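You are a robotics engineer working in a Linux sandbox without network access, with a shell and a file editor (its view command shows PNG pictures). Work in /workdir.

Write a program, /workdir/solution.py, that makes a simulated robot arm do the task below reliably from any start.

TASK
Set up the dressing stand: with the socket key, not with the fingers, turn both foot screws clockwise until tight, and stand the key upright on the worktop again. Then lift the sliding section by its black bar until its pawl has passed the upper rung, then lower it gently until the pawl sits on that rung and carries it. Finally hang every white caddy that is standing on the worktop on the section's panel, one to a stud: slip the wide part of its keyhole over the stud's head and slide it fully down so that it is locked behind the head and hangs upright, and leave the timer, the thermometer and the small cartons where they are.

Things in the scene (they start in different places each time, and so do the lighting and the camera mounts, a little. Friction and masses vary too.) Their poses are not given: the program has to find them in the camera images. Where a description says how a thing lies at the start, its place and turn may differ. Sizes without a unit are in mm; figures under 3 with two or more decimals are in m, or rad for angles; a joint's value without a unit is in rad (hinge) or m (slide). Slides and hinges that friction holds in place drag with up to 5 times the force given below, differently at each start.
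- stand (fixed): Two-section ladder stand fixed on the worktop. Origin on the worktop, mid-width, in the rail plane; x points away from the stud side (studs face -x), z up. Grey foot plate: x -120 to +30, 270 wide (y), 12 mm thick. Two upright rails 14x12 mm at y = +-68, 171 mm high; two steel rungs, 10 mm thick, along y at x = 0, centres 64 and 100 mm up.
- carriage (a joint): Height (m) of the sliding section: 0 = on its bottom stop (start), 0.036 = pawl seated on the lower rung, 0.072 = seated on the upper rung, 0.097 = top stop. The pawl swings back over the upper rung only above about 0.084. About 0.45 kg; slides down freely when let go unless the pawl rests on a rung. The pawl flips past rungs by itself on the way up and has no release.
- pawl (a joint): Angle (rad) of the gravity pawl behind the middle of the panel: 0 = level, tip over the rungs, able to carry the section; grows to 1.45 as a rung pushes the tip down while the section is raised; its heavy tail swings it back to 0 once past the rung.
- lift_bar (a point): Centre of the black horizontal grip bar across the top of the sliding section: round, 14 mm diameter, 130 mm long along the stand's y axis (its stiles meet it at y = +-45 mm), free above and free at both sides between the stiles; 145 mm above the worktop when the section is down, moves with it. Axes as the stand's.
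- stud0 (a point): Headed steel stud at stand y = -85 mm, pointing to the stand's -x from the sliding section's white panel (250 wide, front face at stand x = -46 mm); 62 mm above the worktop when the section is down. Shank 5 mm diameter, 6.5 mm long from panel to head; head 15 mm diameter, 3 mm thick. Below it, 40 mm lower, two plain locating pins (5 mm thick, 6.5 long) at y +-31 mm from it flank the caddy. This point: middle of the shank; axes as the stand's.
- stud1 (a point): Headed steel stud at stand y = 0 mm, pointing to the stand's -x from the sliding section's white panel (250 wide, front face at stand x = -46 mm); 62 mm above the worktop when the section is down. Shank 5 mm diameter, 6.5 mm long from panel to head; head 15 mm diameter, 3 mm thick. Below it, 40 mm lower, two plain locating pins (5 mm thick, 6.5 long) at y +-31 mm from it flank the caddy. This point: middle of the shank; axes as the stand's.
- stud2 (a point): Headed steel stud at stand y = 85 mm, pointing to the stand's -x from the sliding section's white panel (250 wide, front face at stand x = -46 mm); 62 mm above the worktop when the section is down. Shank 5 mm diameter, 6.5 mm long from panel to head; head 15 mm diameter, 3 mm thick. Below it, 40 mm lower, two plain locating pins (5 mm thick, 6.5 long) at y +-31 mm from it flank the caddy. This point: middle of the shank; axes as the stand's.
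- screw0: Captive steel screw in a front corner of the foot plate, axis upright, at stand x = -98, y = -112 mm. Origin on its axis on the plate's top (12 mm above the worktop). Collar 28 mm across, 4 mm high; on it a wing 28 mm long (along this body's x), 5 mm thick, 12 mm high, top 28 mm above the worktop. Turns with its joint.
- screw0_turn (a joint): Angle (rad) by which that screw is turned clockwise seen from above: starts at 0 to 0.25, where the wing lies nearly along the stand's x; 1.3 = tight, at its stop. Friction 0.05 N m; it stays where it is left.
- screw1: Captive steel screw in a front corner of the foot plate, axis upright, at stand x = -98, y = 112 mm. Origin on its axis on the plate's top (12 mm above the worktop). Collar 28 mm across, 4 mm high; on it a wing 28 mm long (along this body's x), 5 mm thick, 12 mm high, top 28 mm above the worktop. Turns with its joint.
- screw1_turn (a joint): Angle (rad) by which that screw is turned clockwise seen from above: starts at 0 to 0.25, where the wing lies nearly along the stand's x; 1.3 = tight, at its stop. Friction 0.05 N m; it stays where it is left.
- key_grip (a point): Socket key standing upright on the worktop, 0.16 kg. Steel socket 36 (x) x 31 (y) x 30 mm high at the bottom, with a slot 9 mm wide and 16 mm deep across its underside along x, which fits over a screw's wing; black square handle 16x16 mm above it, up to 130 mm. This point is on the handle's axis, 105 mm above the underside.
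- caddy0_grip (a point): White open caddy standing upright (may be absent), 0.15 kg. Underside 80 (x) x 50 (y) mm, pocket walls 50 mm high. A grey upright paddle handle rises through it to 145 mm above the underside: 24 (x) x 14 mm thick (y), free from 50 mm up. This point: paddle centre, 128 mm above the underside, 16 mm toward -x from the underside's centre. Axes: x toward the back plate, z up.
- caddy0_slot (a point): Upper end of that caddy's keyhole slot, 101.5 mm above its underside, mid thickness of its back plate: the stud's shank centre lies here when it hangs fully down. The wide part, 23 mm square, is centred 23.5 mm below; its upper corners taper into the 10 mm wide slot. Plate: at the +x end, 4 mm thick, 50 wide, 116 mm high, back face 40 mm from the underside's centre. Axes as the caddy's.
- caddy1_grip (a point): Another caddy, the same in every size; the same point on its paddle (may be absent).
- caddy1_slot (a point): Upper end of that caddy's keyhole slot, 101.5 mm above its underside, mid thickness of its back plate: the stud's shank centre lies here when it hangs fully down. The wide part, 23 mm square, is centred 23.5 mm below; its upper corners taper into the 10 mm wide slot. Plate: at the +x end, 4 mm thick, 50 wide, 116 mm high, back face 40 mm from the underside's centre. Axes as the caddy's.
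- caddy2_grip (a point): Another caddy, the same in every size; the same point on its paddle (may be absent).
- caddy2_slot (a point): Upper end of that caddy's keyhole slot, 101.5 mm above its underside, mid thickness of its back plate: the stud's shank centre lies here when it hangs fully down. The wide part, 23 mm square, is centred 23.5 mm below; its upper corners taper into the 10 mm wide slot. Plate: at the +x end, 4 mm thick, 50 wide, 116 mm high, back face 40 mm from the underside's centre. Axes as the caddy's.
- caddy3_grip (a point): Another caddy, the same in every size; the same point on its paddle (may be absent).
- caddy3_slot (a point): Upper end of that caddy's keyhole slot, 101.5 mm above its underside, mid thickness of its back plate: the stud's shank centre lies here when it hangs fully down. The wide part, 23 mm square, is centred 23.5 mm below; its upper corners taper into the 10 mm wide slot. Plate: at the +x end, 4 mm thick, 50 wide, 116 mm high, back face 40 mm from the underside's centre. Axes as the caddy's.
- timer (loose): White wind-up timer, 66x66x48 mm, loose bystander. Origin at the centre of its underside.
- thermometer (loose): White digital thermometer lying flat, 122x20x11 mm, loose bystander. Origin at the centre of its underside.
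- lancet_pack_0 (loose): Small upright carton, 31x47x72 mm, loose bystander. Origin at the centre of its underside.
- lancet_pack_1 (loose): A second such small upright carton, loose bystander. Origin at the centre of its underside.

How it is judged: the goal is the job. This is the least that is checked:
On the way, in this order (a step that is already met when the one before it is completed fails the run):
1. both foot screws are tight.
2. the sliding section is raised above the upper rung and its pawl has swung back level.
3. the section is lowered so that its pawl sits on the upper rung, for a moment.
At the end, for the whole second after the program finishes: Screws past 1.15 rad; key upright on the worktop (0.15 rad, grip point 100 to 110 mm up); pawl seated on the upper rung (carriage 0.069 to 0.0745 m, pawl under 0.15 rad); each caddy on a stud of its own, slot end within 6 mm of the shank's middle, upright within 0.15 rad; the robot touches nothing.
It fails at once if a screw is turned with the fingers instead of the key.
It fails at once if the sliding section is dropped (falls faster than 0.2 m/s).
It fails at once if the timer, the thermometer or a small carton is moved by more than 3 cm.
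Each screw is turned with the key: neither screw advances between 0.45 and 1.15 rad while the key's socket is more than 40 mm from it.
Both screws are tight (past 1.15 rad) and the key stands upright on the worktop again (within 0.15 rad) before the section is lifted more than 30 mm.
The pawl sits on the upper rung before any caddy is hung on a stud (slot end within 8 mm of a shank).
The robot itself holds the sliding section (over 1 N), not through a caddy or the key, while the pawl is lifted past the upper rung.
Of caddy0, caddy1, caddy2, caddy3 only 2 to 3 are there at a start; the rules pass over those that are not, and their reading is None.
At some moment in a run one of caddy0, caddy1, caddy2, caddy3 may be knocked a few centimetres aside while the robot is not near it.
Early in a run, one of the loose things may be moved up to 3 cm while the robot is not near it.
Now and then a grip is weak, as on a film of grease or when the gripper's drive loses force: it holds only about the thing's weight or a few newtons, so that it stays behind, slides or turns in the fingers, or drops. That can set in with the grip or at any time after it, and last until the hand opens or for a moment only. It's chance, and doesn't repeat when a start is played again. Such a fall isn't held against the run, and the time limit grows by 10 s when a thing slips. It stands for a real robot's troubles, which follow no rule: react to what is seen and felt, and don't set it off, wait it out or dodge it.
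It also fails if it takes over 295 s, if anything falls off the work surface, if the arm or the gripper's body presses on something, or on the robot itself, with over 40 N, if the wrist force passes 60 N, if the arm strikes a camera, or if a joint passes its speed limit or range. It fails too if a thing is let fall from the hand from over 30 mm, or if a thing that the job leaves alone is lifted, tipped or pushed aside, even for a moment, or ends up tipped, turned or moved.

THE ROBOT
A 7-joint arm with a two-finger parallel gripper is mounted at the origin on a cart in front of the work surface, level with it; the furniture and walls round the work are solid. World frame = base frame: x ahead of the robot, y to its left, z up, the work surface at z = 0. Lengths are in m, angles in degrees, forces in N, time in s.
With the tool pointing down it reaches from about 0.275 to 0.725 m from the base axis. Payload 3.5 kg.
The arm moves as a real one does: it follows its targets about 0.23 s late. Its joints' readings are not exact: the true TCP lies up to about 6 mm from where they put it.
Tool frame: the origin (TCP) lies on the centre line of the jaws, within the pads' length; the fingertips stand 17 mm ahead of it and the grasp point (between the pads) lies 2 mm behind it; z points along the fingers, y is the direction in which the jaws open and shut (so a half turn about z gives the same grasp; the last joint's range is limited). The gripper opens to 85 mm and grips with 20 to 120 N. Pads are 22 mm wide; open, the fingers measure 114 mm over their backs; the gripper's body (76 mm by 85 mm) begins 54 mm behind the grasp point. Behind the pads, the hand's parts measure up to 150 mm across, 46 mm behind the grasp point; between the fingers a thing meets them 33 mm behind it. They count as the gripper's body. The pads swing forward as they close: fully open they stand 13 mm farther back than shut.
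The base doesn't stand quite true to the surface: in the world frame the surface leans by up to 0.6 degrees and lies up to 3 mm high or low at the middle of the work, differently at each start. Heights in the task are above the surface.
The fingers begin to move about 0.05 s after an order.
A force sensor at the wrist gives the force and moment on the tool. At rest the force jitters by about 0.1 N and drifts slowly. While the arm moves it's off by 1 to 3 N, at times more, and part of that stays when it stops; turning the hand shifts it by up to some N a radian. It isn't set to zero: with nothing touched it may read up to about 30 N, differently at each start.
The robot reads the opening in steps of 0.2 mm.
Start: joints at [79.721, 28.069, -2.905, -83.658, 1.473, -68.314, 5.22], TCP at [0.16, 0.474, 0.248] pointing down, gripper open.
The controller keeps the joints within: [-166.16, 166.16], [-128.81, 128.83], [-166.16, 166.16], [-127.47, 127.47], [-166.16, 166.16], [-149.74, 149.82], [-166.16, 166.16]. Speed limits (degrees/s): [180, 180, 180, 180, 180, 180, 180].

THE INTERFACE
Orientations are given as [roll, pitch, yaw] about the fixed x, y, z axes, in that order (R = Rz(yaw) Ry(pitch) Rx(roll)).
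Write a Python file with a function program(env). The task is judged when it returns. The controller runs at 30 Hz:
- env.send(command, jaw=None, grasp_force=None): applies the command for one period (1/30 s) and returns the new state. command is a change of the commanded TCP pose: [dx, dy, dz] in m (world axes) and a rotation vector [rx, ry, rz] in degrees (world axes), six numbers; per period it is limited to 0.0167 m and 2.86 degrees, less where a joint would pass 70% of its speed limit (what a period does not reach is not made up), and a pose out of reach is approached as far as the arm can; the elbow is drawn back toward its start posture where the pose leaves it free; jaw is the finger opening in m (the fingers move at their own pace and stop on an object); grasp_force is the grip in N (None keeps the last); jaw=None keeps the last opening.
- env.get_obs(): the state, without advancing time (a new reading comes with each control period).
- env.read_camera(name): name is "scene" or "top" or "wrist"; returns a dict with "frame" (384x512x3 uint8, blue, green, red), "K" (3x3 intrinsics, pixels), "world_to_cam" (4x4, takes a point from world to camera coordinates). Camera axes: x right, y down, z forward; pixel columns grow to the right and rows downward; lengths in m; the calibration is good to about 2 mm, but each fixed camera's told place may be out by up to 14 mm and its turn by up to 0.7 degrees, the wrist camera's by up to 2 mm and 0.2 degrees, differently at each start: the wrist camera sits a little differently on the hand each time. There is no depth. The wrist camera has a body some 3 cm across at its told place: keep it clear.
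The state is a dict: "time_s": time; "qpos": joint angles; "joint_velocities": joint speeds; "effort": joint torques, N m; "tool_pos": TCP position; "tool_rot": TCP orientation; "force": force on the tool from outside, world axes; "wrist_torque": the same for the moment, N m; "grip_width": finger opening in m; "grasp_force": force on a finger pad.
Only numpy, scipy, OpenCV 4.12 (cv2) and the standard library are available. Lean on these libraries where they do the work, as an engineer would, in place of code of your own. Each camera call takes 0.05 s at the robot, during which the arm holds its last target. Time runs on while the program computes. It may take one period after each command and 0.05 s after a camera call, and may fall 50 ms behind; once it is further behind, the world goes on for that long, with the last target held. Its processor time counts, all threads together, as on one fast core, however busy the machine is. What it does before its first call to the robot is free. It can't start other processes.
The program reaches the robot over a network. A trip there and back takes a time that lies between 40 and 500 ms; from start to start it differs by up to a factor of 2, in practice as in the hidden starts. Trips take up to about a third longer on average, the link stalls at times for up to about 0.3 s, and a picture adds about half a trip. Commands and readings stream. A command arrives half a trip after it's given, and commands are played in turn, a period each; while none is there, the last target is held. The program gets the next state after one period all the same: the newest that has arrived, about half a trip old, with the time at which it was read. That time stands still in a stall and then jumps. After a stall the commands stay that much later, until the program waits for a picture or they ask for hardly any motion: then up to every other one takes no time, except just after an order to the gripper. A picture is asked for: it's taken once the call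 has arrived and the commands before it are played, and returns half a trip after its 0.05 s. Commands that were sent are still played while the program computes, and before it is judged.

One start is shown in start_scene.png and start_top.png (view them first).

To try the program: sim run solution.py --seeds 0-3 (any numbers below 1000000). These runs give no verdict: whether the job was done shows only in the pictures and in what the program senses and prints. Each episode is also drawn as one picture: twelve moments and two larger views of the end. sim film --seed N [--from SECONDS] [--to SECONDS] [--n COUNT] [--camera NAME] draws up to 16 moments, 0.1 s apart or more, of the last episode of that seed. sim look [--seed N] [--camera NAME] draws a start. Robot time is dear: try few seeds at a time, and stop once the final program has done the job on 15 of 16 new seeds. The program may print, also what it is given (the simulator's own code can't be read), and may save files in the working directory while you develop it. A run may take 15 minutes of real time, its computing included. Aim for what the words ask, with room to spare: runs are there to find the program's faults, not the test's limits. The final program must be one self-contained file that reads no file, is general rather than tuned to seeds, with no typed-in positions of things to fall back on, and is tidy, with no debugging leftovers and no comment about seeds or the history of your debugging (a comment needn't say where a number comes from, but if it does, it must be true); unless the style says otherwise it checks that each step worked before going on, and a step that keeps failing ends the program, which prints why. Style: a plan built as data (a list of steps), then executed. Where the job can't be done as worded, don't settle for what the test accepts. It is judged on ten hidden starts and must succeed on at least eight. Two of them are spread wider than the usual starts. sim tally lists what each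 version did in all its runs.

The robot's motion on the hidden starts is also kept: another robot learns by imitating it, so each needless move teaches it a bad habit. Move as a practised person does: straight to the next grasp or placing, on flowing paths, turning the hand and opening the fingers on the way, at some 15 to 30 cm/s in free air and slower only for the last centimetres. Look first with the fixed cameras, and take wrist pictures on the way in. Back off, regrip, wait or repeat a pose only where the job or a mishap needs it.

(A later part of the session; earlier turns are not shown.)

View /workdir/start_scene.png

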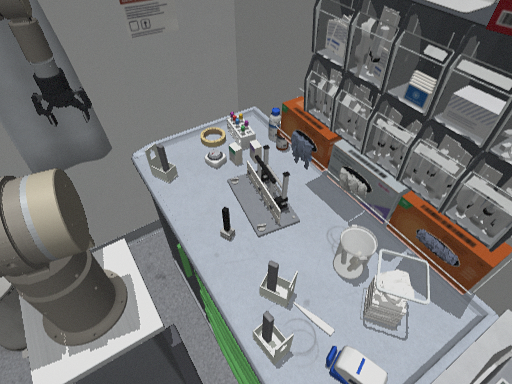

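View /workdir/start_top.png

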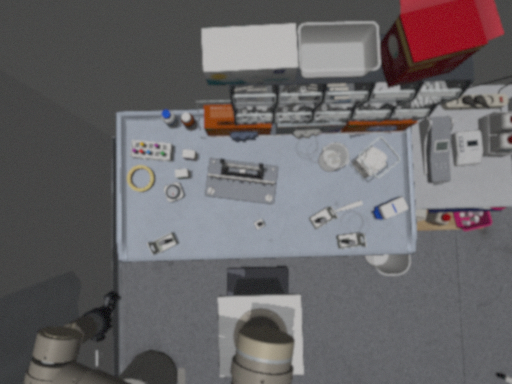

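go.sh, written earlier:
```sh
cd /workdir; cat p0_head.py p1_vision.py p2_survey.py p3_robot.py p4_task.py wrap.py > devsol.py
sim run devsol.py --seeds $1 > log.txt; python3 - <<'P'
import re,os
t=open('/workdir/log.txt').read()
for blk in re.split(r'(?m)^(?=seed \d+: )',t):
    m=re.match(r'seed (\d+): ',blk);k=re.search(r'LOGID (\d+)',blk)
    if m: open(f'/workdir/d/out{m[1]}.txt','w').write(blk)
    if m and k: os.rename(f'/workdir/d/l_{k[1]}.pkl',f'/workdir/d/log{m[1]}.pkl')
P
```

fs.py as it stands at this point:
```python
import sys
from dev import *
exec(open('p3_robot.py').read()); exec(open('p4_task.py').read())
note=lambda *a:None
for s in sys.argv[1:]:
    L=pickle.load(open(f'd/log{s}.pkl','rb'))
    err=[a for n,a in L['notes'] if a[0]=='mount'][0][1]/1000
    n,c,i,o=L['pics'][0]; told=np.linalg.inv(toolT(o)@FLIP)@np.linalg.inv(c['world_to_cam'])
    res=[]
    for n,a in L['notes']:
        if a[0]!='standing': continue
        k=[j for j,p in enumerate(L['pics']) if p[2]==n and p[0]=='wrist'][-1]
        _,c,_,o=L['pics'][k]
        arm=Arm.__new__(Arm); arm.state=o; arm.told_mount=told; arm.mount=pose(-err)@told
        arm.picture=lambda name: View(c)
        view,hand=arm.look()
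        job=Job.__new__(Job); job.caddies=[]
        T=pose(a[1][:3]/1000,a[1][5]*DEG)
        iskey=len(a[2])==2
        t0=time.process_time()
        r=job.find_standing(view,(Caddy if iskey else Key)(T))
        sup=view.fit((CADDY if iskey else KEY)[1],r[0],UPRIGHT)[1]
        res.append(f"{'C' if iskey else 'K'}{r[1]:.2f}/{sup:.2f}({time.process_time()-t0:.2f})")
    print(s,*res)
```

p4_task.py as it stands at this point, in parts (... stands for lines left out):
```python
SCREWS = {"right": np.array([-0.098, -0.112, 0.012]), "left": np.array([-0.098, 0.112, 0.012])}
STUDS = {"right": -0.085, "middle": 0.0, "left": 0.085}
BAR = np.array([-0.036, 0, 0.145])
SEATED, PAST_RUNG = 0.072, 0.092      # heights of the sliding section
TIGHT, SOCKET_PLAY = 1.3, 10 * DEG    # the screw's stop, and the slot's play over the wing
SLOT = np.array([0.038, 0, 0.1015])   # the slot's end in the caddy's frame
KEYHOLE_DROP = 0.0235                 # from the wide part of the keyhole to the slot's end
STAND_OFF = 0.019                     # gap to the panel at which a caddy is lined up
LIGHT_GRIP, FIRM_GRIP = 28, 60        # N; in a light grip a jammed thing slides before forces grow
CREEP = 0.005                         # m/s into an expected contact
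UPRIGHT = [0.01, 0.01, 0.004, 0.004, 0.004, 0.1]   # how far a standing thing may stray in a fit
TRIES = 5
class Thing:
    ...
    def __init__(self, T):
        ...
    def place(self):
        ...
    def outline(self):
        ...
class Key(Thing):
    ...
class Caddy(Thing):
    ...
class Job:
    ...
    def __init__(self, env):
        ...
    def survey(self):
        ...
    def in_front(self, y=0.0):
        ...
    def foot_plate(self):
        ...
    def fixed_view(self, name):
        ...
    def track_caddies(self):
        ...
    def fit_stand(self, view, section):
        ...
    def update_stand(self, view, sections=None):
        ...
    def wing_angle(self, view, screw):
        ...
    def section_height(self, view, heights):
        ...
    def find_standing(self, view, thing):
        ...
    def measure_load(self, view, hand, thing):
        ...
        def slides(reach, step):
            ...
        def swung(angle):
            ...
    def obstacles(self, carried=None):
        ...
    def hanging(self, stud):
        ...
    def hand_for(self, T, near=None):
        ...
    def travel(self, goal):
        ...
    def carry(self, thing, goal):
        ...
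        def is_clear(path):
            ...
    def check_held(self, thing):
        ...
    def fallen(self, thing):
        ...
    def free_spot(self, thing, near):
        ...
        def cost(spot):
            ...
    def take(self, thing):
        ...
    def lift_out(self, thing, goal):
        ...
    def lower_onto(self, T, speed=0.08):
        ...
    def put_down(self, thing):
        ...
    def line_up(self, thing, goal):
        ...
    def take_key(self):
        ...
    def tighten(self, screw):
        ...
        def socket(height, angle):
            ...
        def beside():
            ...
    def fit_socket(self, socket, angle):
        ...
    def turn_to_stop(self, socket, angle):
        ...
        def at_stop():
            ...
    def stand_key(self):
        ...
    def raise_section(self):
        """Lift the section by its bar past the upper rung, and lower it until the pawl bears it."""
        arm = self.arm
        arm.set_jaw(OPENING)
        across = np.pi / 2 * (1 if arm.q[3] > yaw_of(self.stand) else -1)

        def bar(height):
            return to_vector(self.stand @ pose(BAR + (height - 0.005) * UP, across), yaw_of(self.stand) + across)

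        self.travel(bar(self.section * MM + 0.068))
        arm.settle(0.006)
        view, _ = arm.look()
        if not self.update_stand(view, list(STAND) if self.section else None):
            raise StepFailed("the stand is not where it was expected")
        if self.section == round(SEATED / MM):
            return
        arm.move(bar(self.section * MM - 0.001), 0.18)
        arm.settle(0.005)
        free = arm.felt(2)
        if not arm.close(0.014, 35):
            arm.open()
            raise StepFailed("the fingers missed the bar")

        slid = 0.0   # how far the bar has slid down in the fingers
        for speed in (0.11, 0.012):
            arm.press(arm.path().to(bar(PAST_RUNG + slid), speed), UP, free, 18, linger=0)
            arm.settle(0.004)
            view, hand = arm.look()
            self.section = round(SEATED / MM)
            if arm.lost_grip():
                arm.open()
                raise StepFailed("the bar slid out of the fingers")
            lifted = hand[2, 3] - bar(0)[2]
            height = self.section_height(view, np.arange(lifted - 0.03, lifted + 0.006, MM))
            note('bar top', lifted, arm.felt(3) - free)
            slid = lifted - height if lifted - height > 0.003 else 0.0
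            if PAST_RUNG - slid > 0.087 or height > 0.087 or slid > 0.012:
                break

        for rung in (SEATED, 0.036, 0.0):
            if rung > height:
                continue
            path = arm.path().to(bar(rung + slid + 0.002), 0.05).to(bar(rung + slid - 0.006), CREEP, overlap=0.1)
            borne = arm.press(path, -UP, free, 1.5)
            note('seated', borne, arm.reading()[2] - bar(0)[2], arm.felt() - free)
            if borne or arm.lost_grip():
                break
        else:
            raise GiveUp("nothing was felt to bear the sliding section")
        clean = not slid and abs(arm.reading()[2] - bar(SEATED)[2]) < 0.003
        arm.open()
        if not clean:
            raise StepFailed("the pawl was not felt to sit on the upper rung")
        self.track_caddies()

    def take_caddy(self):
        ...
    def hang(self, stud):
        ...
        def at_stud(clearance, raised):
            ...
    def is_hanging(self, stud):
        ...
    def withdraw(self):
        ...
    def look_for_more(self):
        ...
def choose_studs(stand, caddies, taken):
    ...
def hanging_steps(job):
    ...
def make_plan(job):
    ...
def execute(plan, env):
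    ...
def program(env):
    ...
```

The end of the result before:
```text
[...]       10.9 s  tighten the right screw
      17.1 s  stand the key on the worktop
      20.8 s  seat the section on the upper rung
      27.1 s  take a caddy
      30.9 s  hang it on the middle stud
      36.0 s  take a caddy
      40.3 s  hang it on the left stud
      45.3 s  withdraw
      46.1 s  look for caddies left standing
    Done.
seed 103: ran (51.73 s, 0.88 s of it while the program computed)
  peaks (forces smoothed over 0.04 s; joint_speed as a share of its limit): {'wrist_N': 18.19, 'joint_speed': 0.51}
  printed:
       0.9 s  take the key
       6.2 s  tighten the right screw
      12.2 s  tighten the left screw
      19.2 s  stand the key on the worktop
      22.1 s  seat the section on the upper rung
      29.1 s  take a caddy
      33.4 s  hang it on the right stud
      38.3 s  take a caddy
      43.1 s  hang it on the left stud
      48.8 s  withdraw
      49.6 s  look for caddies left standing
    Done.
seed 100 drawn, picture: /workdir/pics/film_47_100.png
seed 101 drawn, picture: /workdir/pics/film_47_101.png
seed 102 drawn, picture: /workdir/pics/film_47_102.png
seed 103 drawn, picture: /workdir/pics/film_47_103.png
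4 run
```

```bash
cd /workdir && cat > ends.py <<'P'
import sys,glob,cv2,numpy as np,os
rows=[]
for s in sys.argv[1:]:
    im=cv2.imread(max(glob.glob(f'pics/film_*_{s}.png'),key=os.path.getmtime))
    a=cv2.resize(im[:225,:300],(480,360));b=cv2.resize(im[450:675,900:],(480,360));c=cv2.resize(im[675:],(960,360))
    r=np.hstack([a,b,c]);cv2.putText(r,s,(10,60),0,1,(0,255,255),2);rows.append(r)
cv2.imwrite('m.png',np.vstack(rows))
P
python3 ends.py 100 101 102 103
```

View /workdir/m.png

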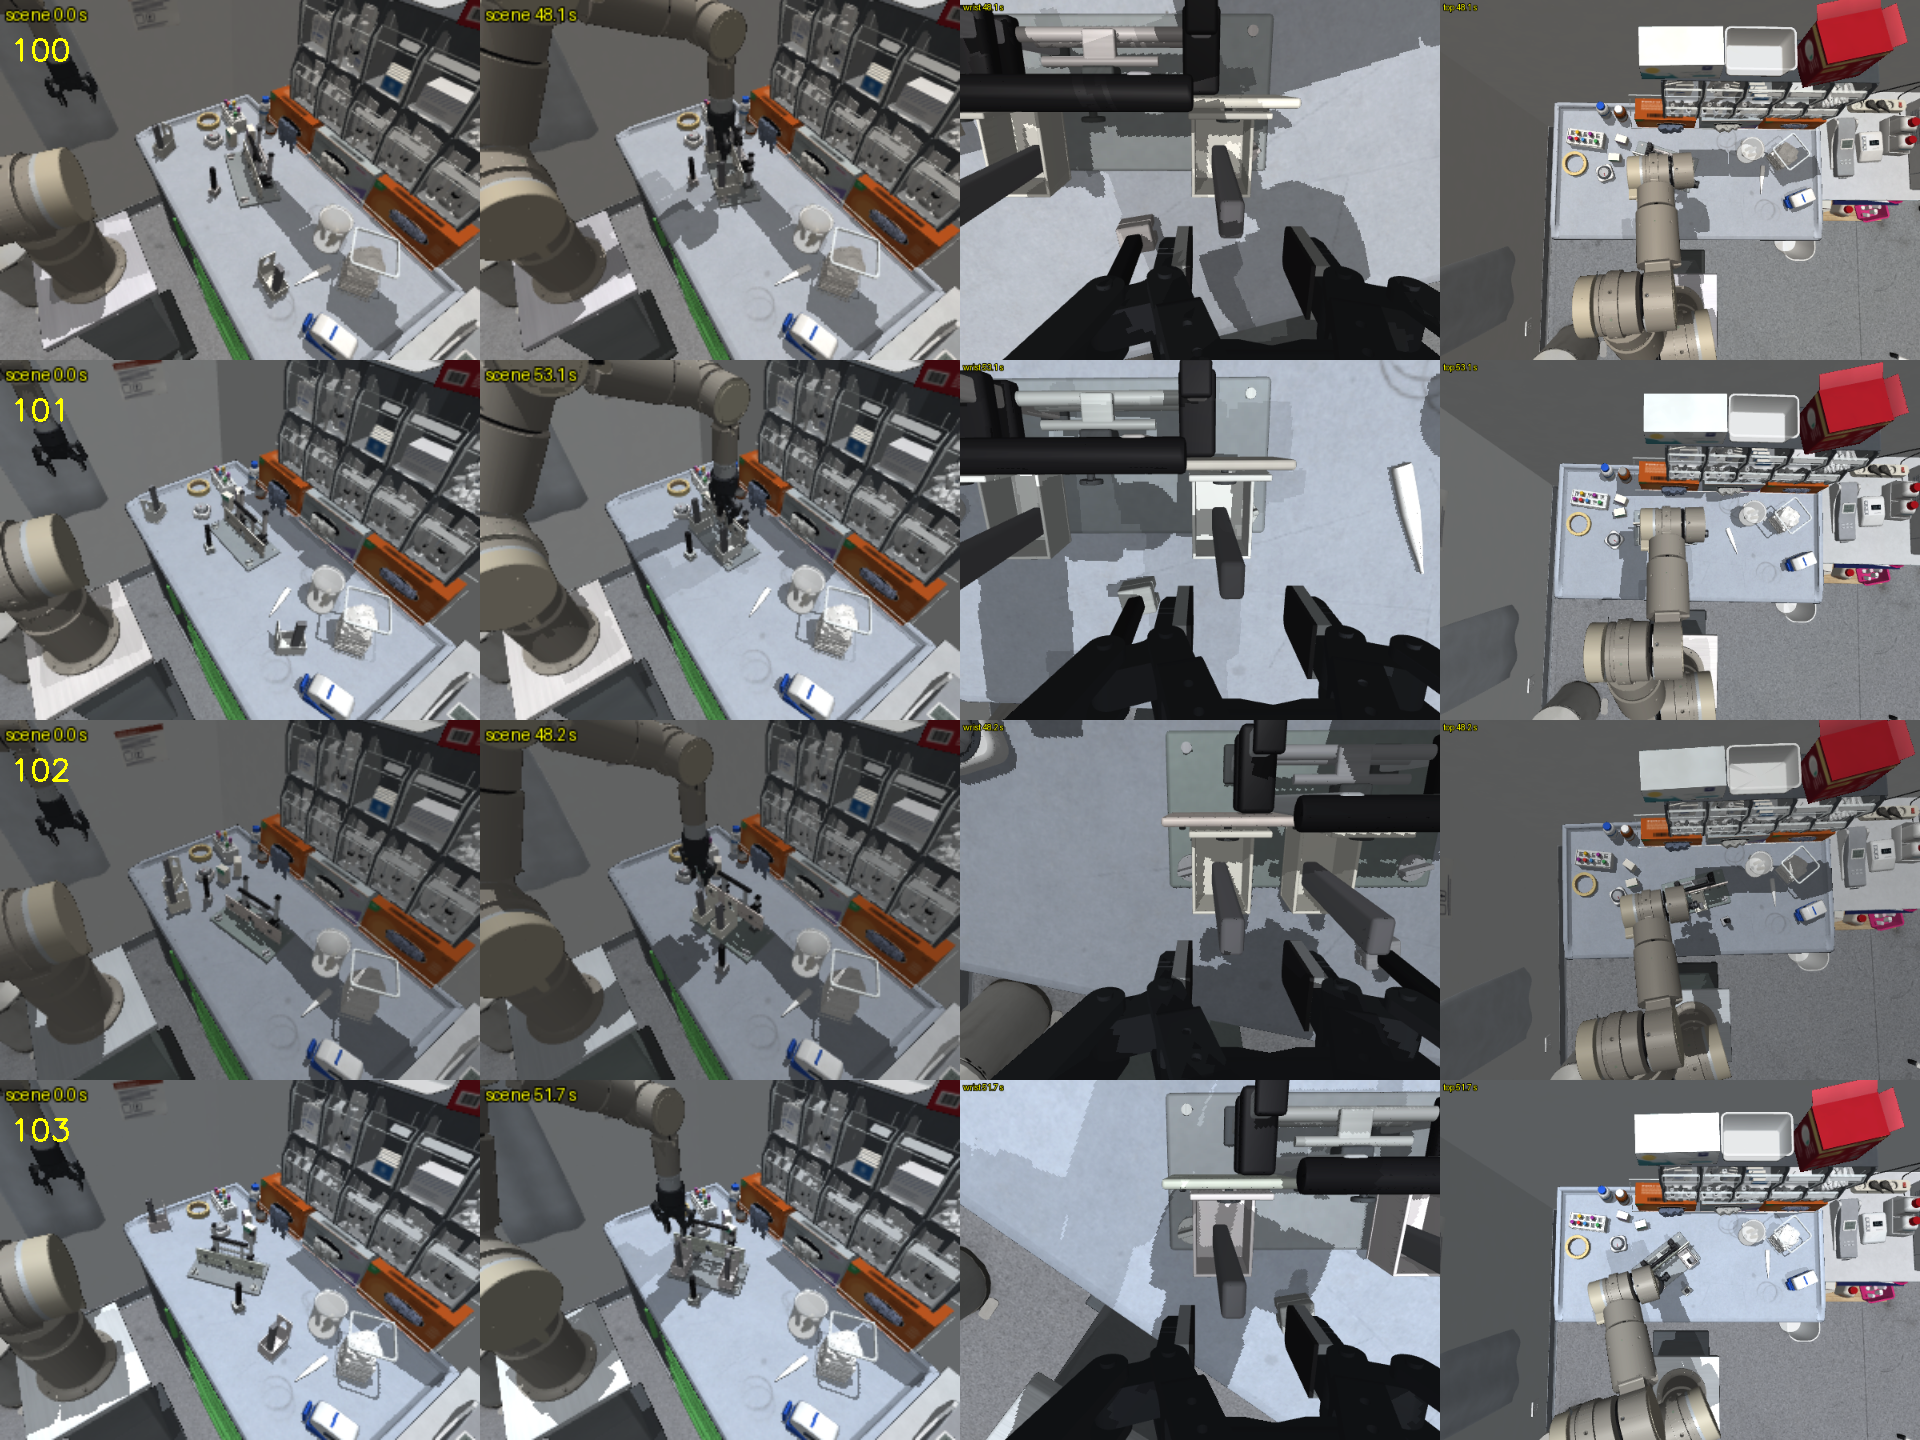

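```bash
cd /workdir && sim run solution.py --seeds 104-107 > f2.txt; grep -vE "^ +[0-9.]+ s  |printed|drawn" f2.txt; grep -c "hang it" f2.txt; python3 ends.py 104 105 106 107
```

View /workdir/m.png

```text
seed 104: ran (56.11 s, 1.68 s of it while the program computed)
  peaks (forces smoothed over 0.04 s; joint_speed as a share of its limit): {'wrist_N': 17.68, 'joint_speed': 0.49}
              failed: the caddy slipped in the fingers
    Done.
seed 105: ran (51.06 s, 1.57 s of it while the program computed)
  peaks (forces smoothed over 0.04 s; joint_speed as a share of its limit): {'wrist_N': 25.33, 'joint_speed': 0.54}
    Done.
seed 106: stopped at 40.68 s: the force at the wrist passed 60 N (40.68 s, 0.99 s of it while the program computed)
  peaks (forces smoothed over 0.04 s; joint_speed as a share of its limit): {'wrist_N': 61.8, 'joint_speed': 0.35}
              failed: the key slipped in the fingers
seed 107: ran (50.53 s, 1.34 s of it while the program computed)
  peaks (forces smoothed over 0.04 s; joint_speed as a share of its limit): {'wrist_N': 12.08, 'joint_speed': 0.52}
    Done.
4 run
6
```

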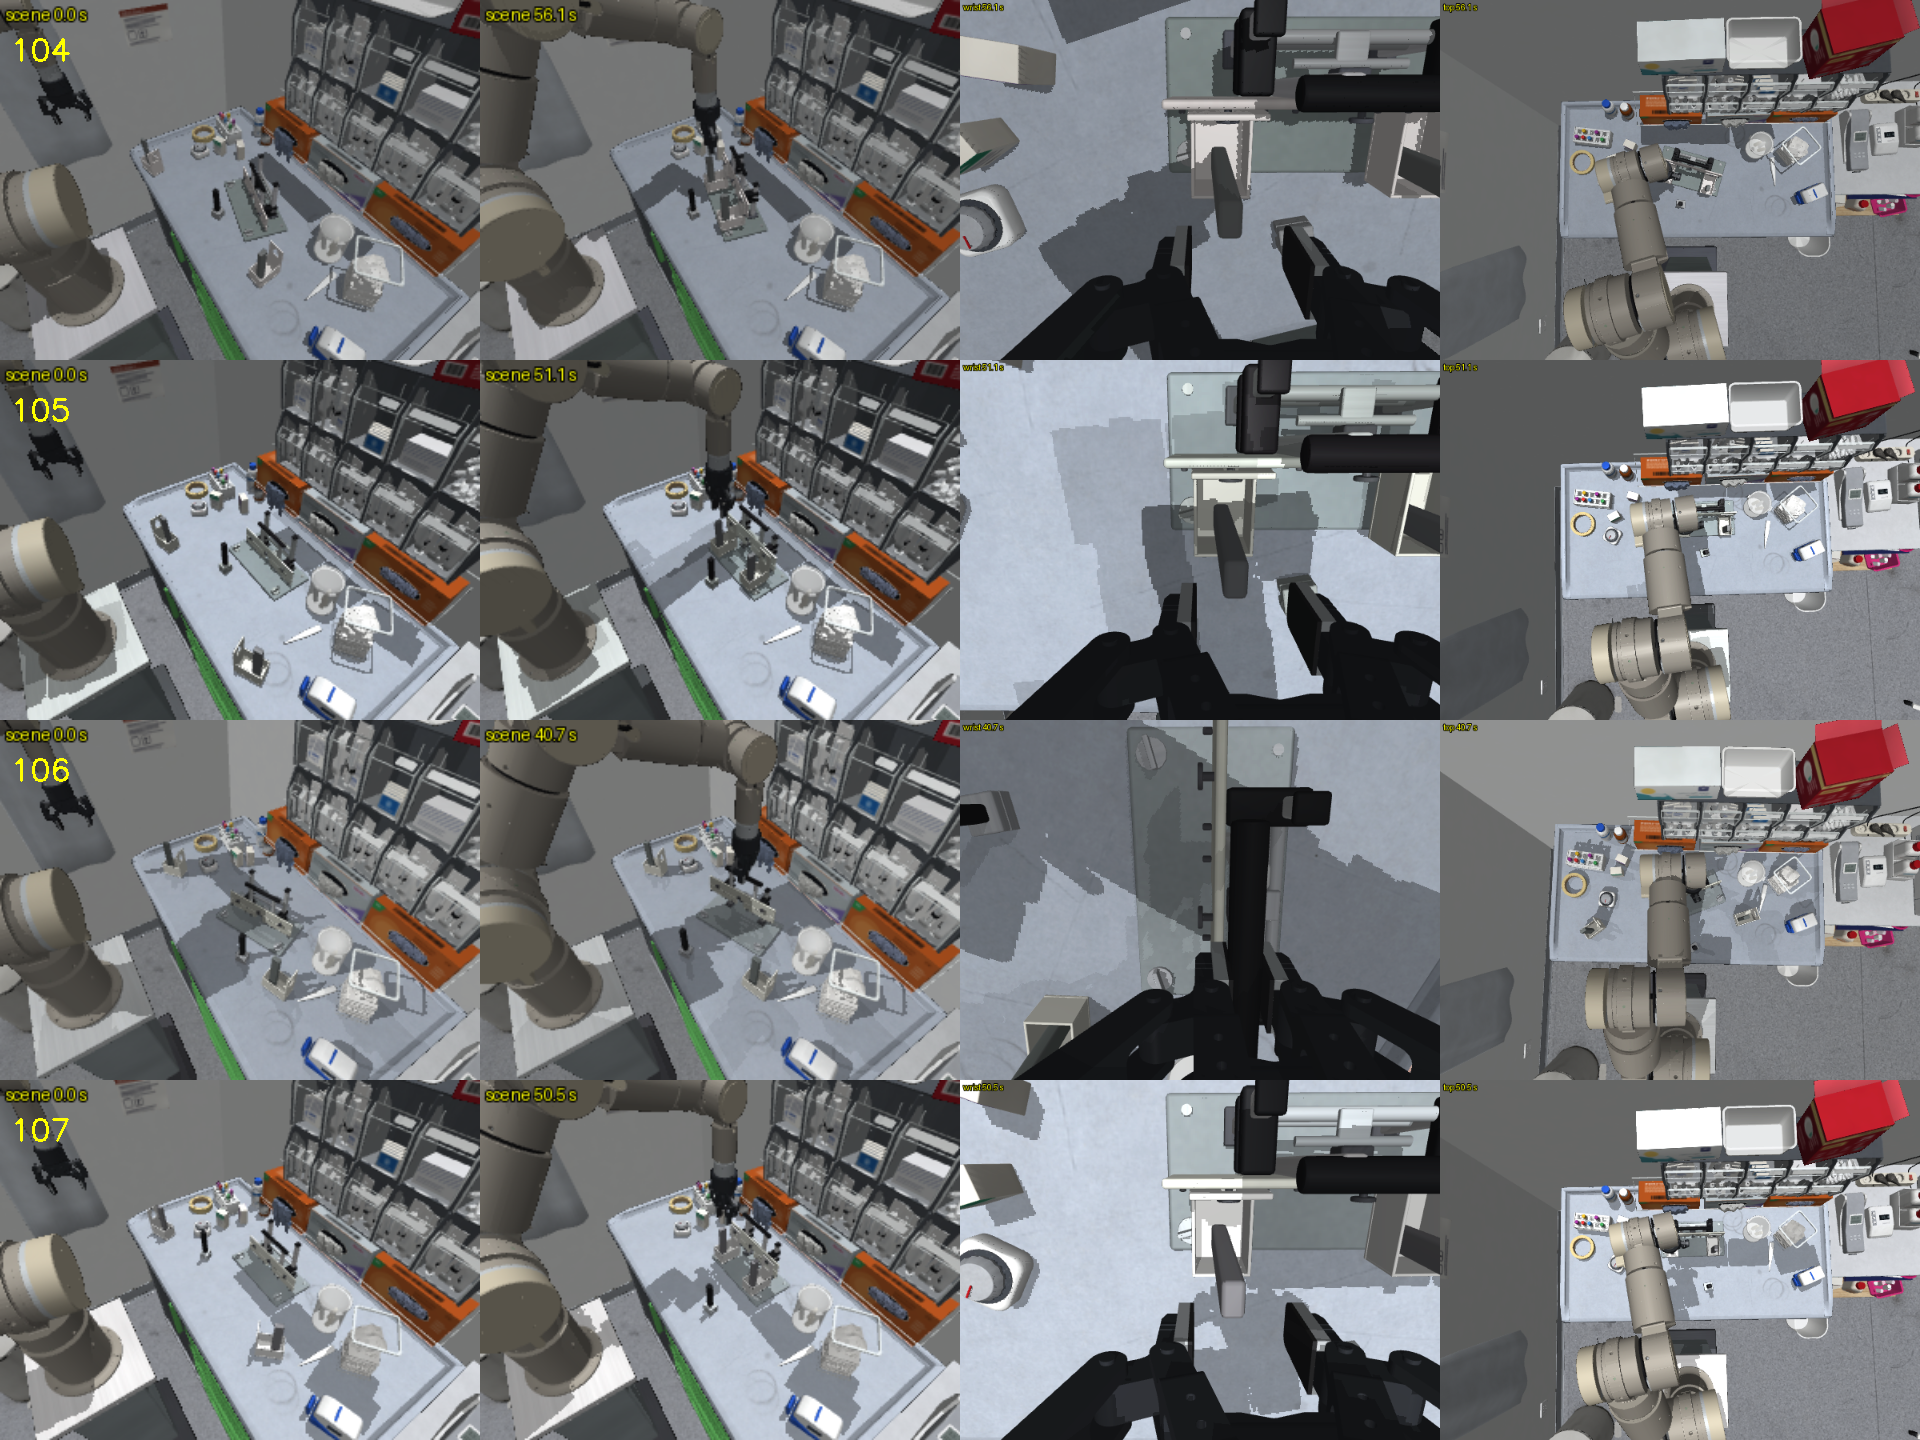

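```bash
cd /workdir && sed -n '/seed 106: st/,/seed 107: r/p' f2.txt; sim film --seed 106 --from 34.5 --to 40.68 --n 16 --camera wrist
```

```text
seed 106: stopped at 40.68 s: the force at the wrist passed 60 N (40.68 s, 0.99 s of it while the program computed)
  peaks (forces smoothed over 0.04 s; joint_speed as a share of its limit): {'wrist_N': 61.8, 'joint_speed': 0.35}
  printed:
       0.8 s  take the key
       6.4 s  tighten the right screw
      13.3 s  tighten the left screw
              failed: the key slipped in the fingers
      19.7 s  tighten the left screw
      28.5 s  stand the key on the worktop
      31.6 s  seat the section on the upper rung
seed 107: ran (50.53 s, 1.34 s of it while the program computed)
picture: /workdir/pics/part_2_106.png
```

View /workdir/pics/part_2_106.png

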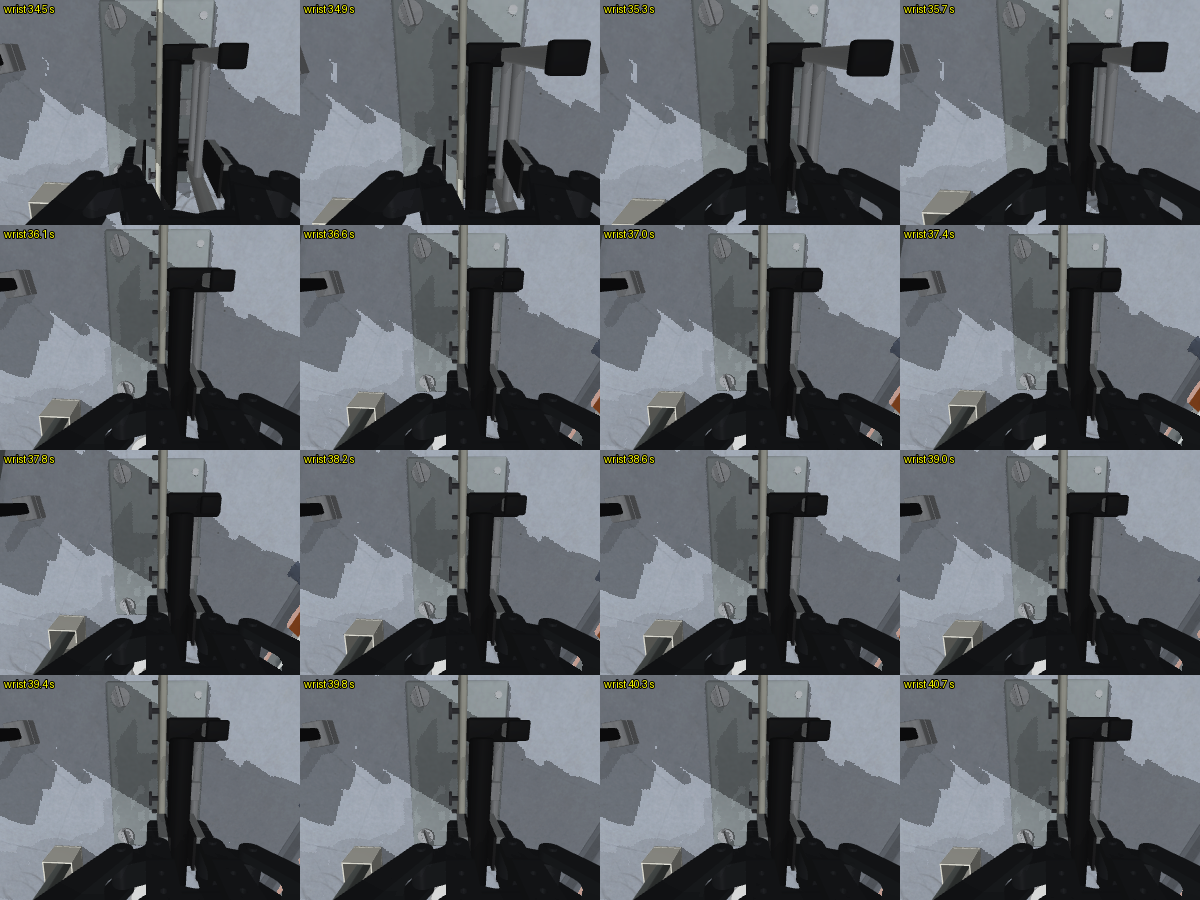

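```bash
cd /workdir && python3 - <<'P'
s=open('p4_task.py').read()
def rep(a,b,n=1):
    global s
    assert s.count(a)==n,(a,s.count(a))
    s=s.replace(a,b)
rep('''            if rung > height:
                continue
            path = arm.path().to(bar(rung + slid + 0.002), 0.05).to(bar(rung + slid - 0.006), CREEP, overlap=0.1)
''','''            above = min(bar(rung + slid + 0.002), arm.q, key=lambda q: q[2])
            path = arm.path().to(above, 0.05).to(bar(rung - 0.007), CREEP, overlap=0.1)
''')
rep("arm.close(0.014, 35)","arm.close(0.014, 22)")
open('p4_task.py','w').write(s)
P
cp wrap.py wrap0.py; cat >> wrap.py <<'P'
_open = Arm.open
def probe_open(self):
    if self.q[2] > 0.2 and self.holding:
        r = self.felt(3)
        self.press(self.path().to(shifted(self.q, -0.008*UP), 0.003), -UP, r, 42)
        note('probe', np.array([o['force'][2]-r[2] for q,o in LOG['trace'][-100::4]]))
        raise GiveUp('probe')
    _open(self)
Arm.open = probe_open
P
bash go.sh 106; mv wrap0.py wrap.py; tail -22 d/out106.txt | cut -c1-260
```

```text
    Traceback (most recent call last):
      File "/workdir/devsol.py", line 1417, in program
        try: _program(Env(env))
             ~~~~~~~~^^^^^^^^^^
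      File "/workdir/devsol.py", line 1390, in program
        execute(make_plan(Job(env)), env)
        ~~~~~~~^^^^^^^^^^^^^^^^^^^^^^^^^^
      File "/workdir/devsol.py", line 1380, in execute
        plan = action(*arguments) or plan
               ~~~~~~^^^^^^^^^^^^
      File "/workdir/devsol.py", line 1148, in tighten
        angle = self.wing_angle(self.line_up(key, beside), screw)
      File "/workdir/devsol.py", line 841, in wing_angle
        note('wing', screw, angles[scores.argmax()], scores.max(), scores[np.abs(angles-angles[scores.argmax()])>.3].max(), sh(np.linalg.inv(base) @ T))
                                                                   ~~~~~~~~~~~~~~~~~~~~~~~~~~~~~~~~~~~~~~~~~~~~~~~~~~~~~^^
    ValueError: zero-size array to reduction operation maximum which has no identity
    
    LOGID 173317
seed 106 drawn, picture: /workdir/pics/film_52_106.png
1 run
```

```bash
cd /workdir && sed -i 's/scores\[np.abs(angles-angles\[scores.argmax()\])>.3\].max(), //' p4_task.py; cp wrap.py wrap0.py; cat >> wrap.py <<'P'
_open = Arm.open
def probe_open(self):
    if self.q[2] > 0.2 and self.holding:
        r = self.felt(3)
        self.press(self.path().to(shifted(self.q, -0.008*UP), 0.003), -UP, r, 42)
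        note('probe', np.array([o['force'][2]-r[2] for q,o in LOG['trace'][-100::4]]))
        raise GiveUp('probe')
    _open(self)
Arm.open = probe_open
P
bash go.sh 106; mv wrap0.py wrap.py; cut -c1-260 d/out106.txt
```

```text
seed 106: ran (45.24 s, 0.99 s of it while the program computed)
  peaks (forces smoothed over 0.04 s; joint_speed as a share of its limit): {'wrist_N': 38.97, 'joint_speed': 0.35}
  printed:
        [0.0] mount [ 1.511 -0.739  0.467] 0.983
        [0.0] survey [617. -31.   0.   0.   0.  20.] [ 448. -144.    0.    0.    0.  120.] [ 488.5 -278.6    0.     0.     0.   -66. ] [425.4 353.1   0.    0.    0.  -54. ]
       0.8 s  take the key
        [3.7] stand [621.3 -32.    2.7  -0.    0.   21. ] [0.829 0.758 0.829 0.829] [2.694 0.243 2.697 2.698]
        [3.7] standing [ 453.9 -140.9    4.6   -0.3    0.2  122.5] [0.587 0.444] guess [ 452.3 -145.     2.7    0.     0.   120. ]
        [5.0] preclose [ 453.6 -141.4    3.2   -0.4    0.1  122.3] 0.832 [-0.331 -0.498 -1.397] 0.007
        [5.8] closed 0.016 33.627
        [6.2] load [   0.5    0.3 -105.3   -0.4    0.    90. ] [0.687 0.674] [0.839 0.852] was [   0.     0.  -104.4    0.     0.    90. ]
       6.4 s  tighten the right screw
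        [6.2] carry 4.0 1.184
        [8.0] load [  -0.3   -0.7 -110.3   -1.7    0.1   90. ] [0.59  0.575 0.604 0.617] [0.775 0.775 0.756 0.707] was [   0.5    0.3 -105.3   -0.4    0.    90. ]
        [8.0] carry 0.0 0.2
        [8.6] load [  -0.3   -0.7 -110.1   -1.7    0.1   90. ] [0.607 0.592 0.592 0.596] [0.714 0.714 0.712 0.667] was [  -0.3   -0.7 -110.3   -1.7    0.1   90. ]
        [8.6] stand [620.2 -32.3   1.4   0.   -0.1  20.9] [0.746 0.746 0.752 0.755] [1.419 1.423 1.442 1.431]
        [8.6] wing right 0.24 0.628 [  0.   -0.1  -0.   -0.   -0.  -12.7]
        [12.3] turned 1.0 1.488 [0.353 0.361 0.366 0.371 0.379 0.443] 0.015
        [13.0] load [  -0.3   -0.7 -110.3   -1.8    0.1   90. ] [0.63  0.615] [0.82 0.82] was [  -0.3   -0.7 -110.1   -1.7    0.1   90. ]
      13.3 s  tighten the left screw
        [13.0] carry 1.0 1.243
        [15.0] load [  -1.3   -1.  -115.4   -3.1    0.2   90. ] [0.626 0.619 0.619 0.64 ] [0.668 0.665 0.653 0.658] was [  -0.3   -0.7 -110.3   -1.8    0.1   90. ]
        [15.0] spot [ 376.   -93.6    3.2   -0.1    0.1 -166.3] [-0.25   0.03   0.002]
        [15.0] carry 4.0 0.87
        [16.2] load [  -0.2   -0.3 -109.5   -1.5   -0.    90. ] [0.665 0.65  0.718 0.719] [0.726 0.726 0.848 0.848] was [  -1.3   -1.  -115.4   -3.1    0.2   90. ]
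        [19.0] touch [ 375.7  -93.8   -0.4   -0.     0.2 -166.4] [ 376.   -93.6    3.2   -0.1    0.1 -166.3]
        [19.3] stands [ 375.   -93.5    1.    -0.1    0.5 -165.8] 0.797
              failed: the key slipped in the fingers
      19.7 s  tighten the left screw
        [20.3] standing [ 375.2  -93.3    1.1   -0.1    0.5 -165.8] [0.594 0.476] guess [ 375.   -93.5    1.    -0.1    0.5 -165.8]
        [21.3] preclose [ 375.1  -93.5    1.3   -0.1    0.6 -165.6] 0.792 [-0.107 -0.265  0.282] 0.007
        [22.1] closed 0.016 15.654
        [22.5] load [   0.3    0.1 -102.8    0.2    0.    90. ] [0.61  0.52  0.56  0.567] [0.755 0.692 0.72  0.693] was [   0.     0.  -102.7    0.     0.    90. ]
        [22.5] carry 1.0 0.873
        [23.9] load [   0.1    0.2 -103.5    0.     0.    90. ] [0.637 0.622 0.622 0.581] [0.775 0.775 0.773 0.613] was [   0.3    0.1 -102.8    0.2    0.    90. ]
        [23.9] stand [620.2 -31.1   1.5   0.1  -0.2  21. ] [0.736 0.735] [1.546 1.545]
        [23.9] wing left 0.04 0.621 [ 0.1 -0.2  0.   0.   0.  -2.1]
        [27.7] turned 1.0 1.488 [0.363 0.367 0.37  0.375 0.378 0.503] 0.015
        [28.4] load [  -0.2    0.1 -103.9    0.     0.    90. ] [0.622 0.607] [0.819 0.819] was [   0.1    0.2 -103.5    0.     0.    90. ]
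      28.6 s  stand the key on the worktop
        [28.4] spot [365.4 -64.9   1.3  -0.2  -0.  120.8] [-0.25  0.06  0.  ]
        [28.4] carry 4.0 0.877
        [29.5] load [  -0.3   -0.  -104.4   -0.     0.    90. ] [0.715 0.7  ] [0.847 0.847] was [  -0.2    0.1 -103.9    0.     0.    90. ]
        [31.3] touch [365.  -64.8   1.   -0.2  -0.1 120.7] [365.4 -64.9   1.3  -0.2  -0.  120.8]
        [31.5] stands [365.7 -64.6   2.6  -0.4   0.1 120.8] 0.843
      31.6 s  seat the section on the upper rung
        [33.8] stand [619.8 -31.2   2.2   0.1  -0.4  21. ] [0.717 0.717] [2.165 2.161]
        [35.1] closed 0.013 26.907
        [36.4] section 0.084 0.355 0.317
        [36.4] bar top 0.09 [-2.147 -1.377 -5.672 -0.279  0.451  0.033]
        [37.3] section 0.091 0.355 0.316
        [37.3] bar top 0.097 [-5.096 -2.026 -6.2   -0.399  1.008  0.036]
        [40.6] seated 1.0 0.072 [-13.222  -0.7     3.103  -0.11    2.649   0.028]
        [43.9] probe [ 1.392  5.75   3.324 -6.64  -8.324 -8.171 -8.322 -8.474 -7.838 -7.788 -7.87  -5.397 -2.455 -0.065  3.153  6.219  9.061 12.167 15.139 18.052 21.059 23.979 26.919 28.305 28.763]
    Stopped: probe.
    LOGID 173317
seed 106 drawn, picture: /workdir/pics/film_53_106.png
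1 run
```

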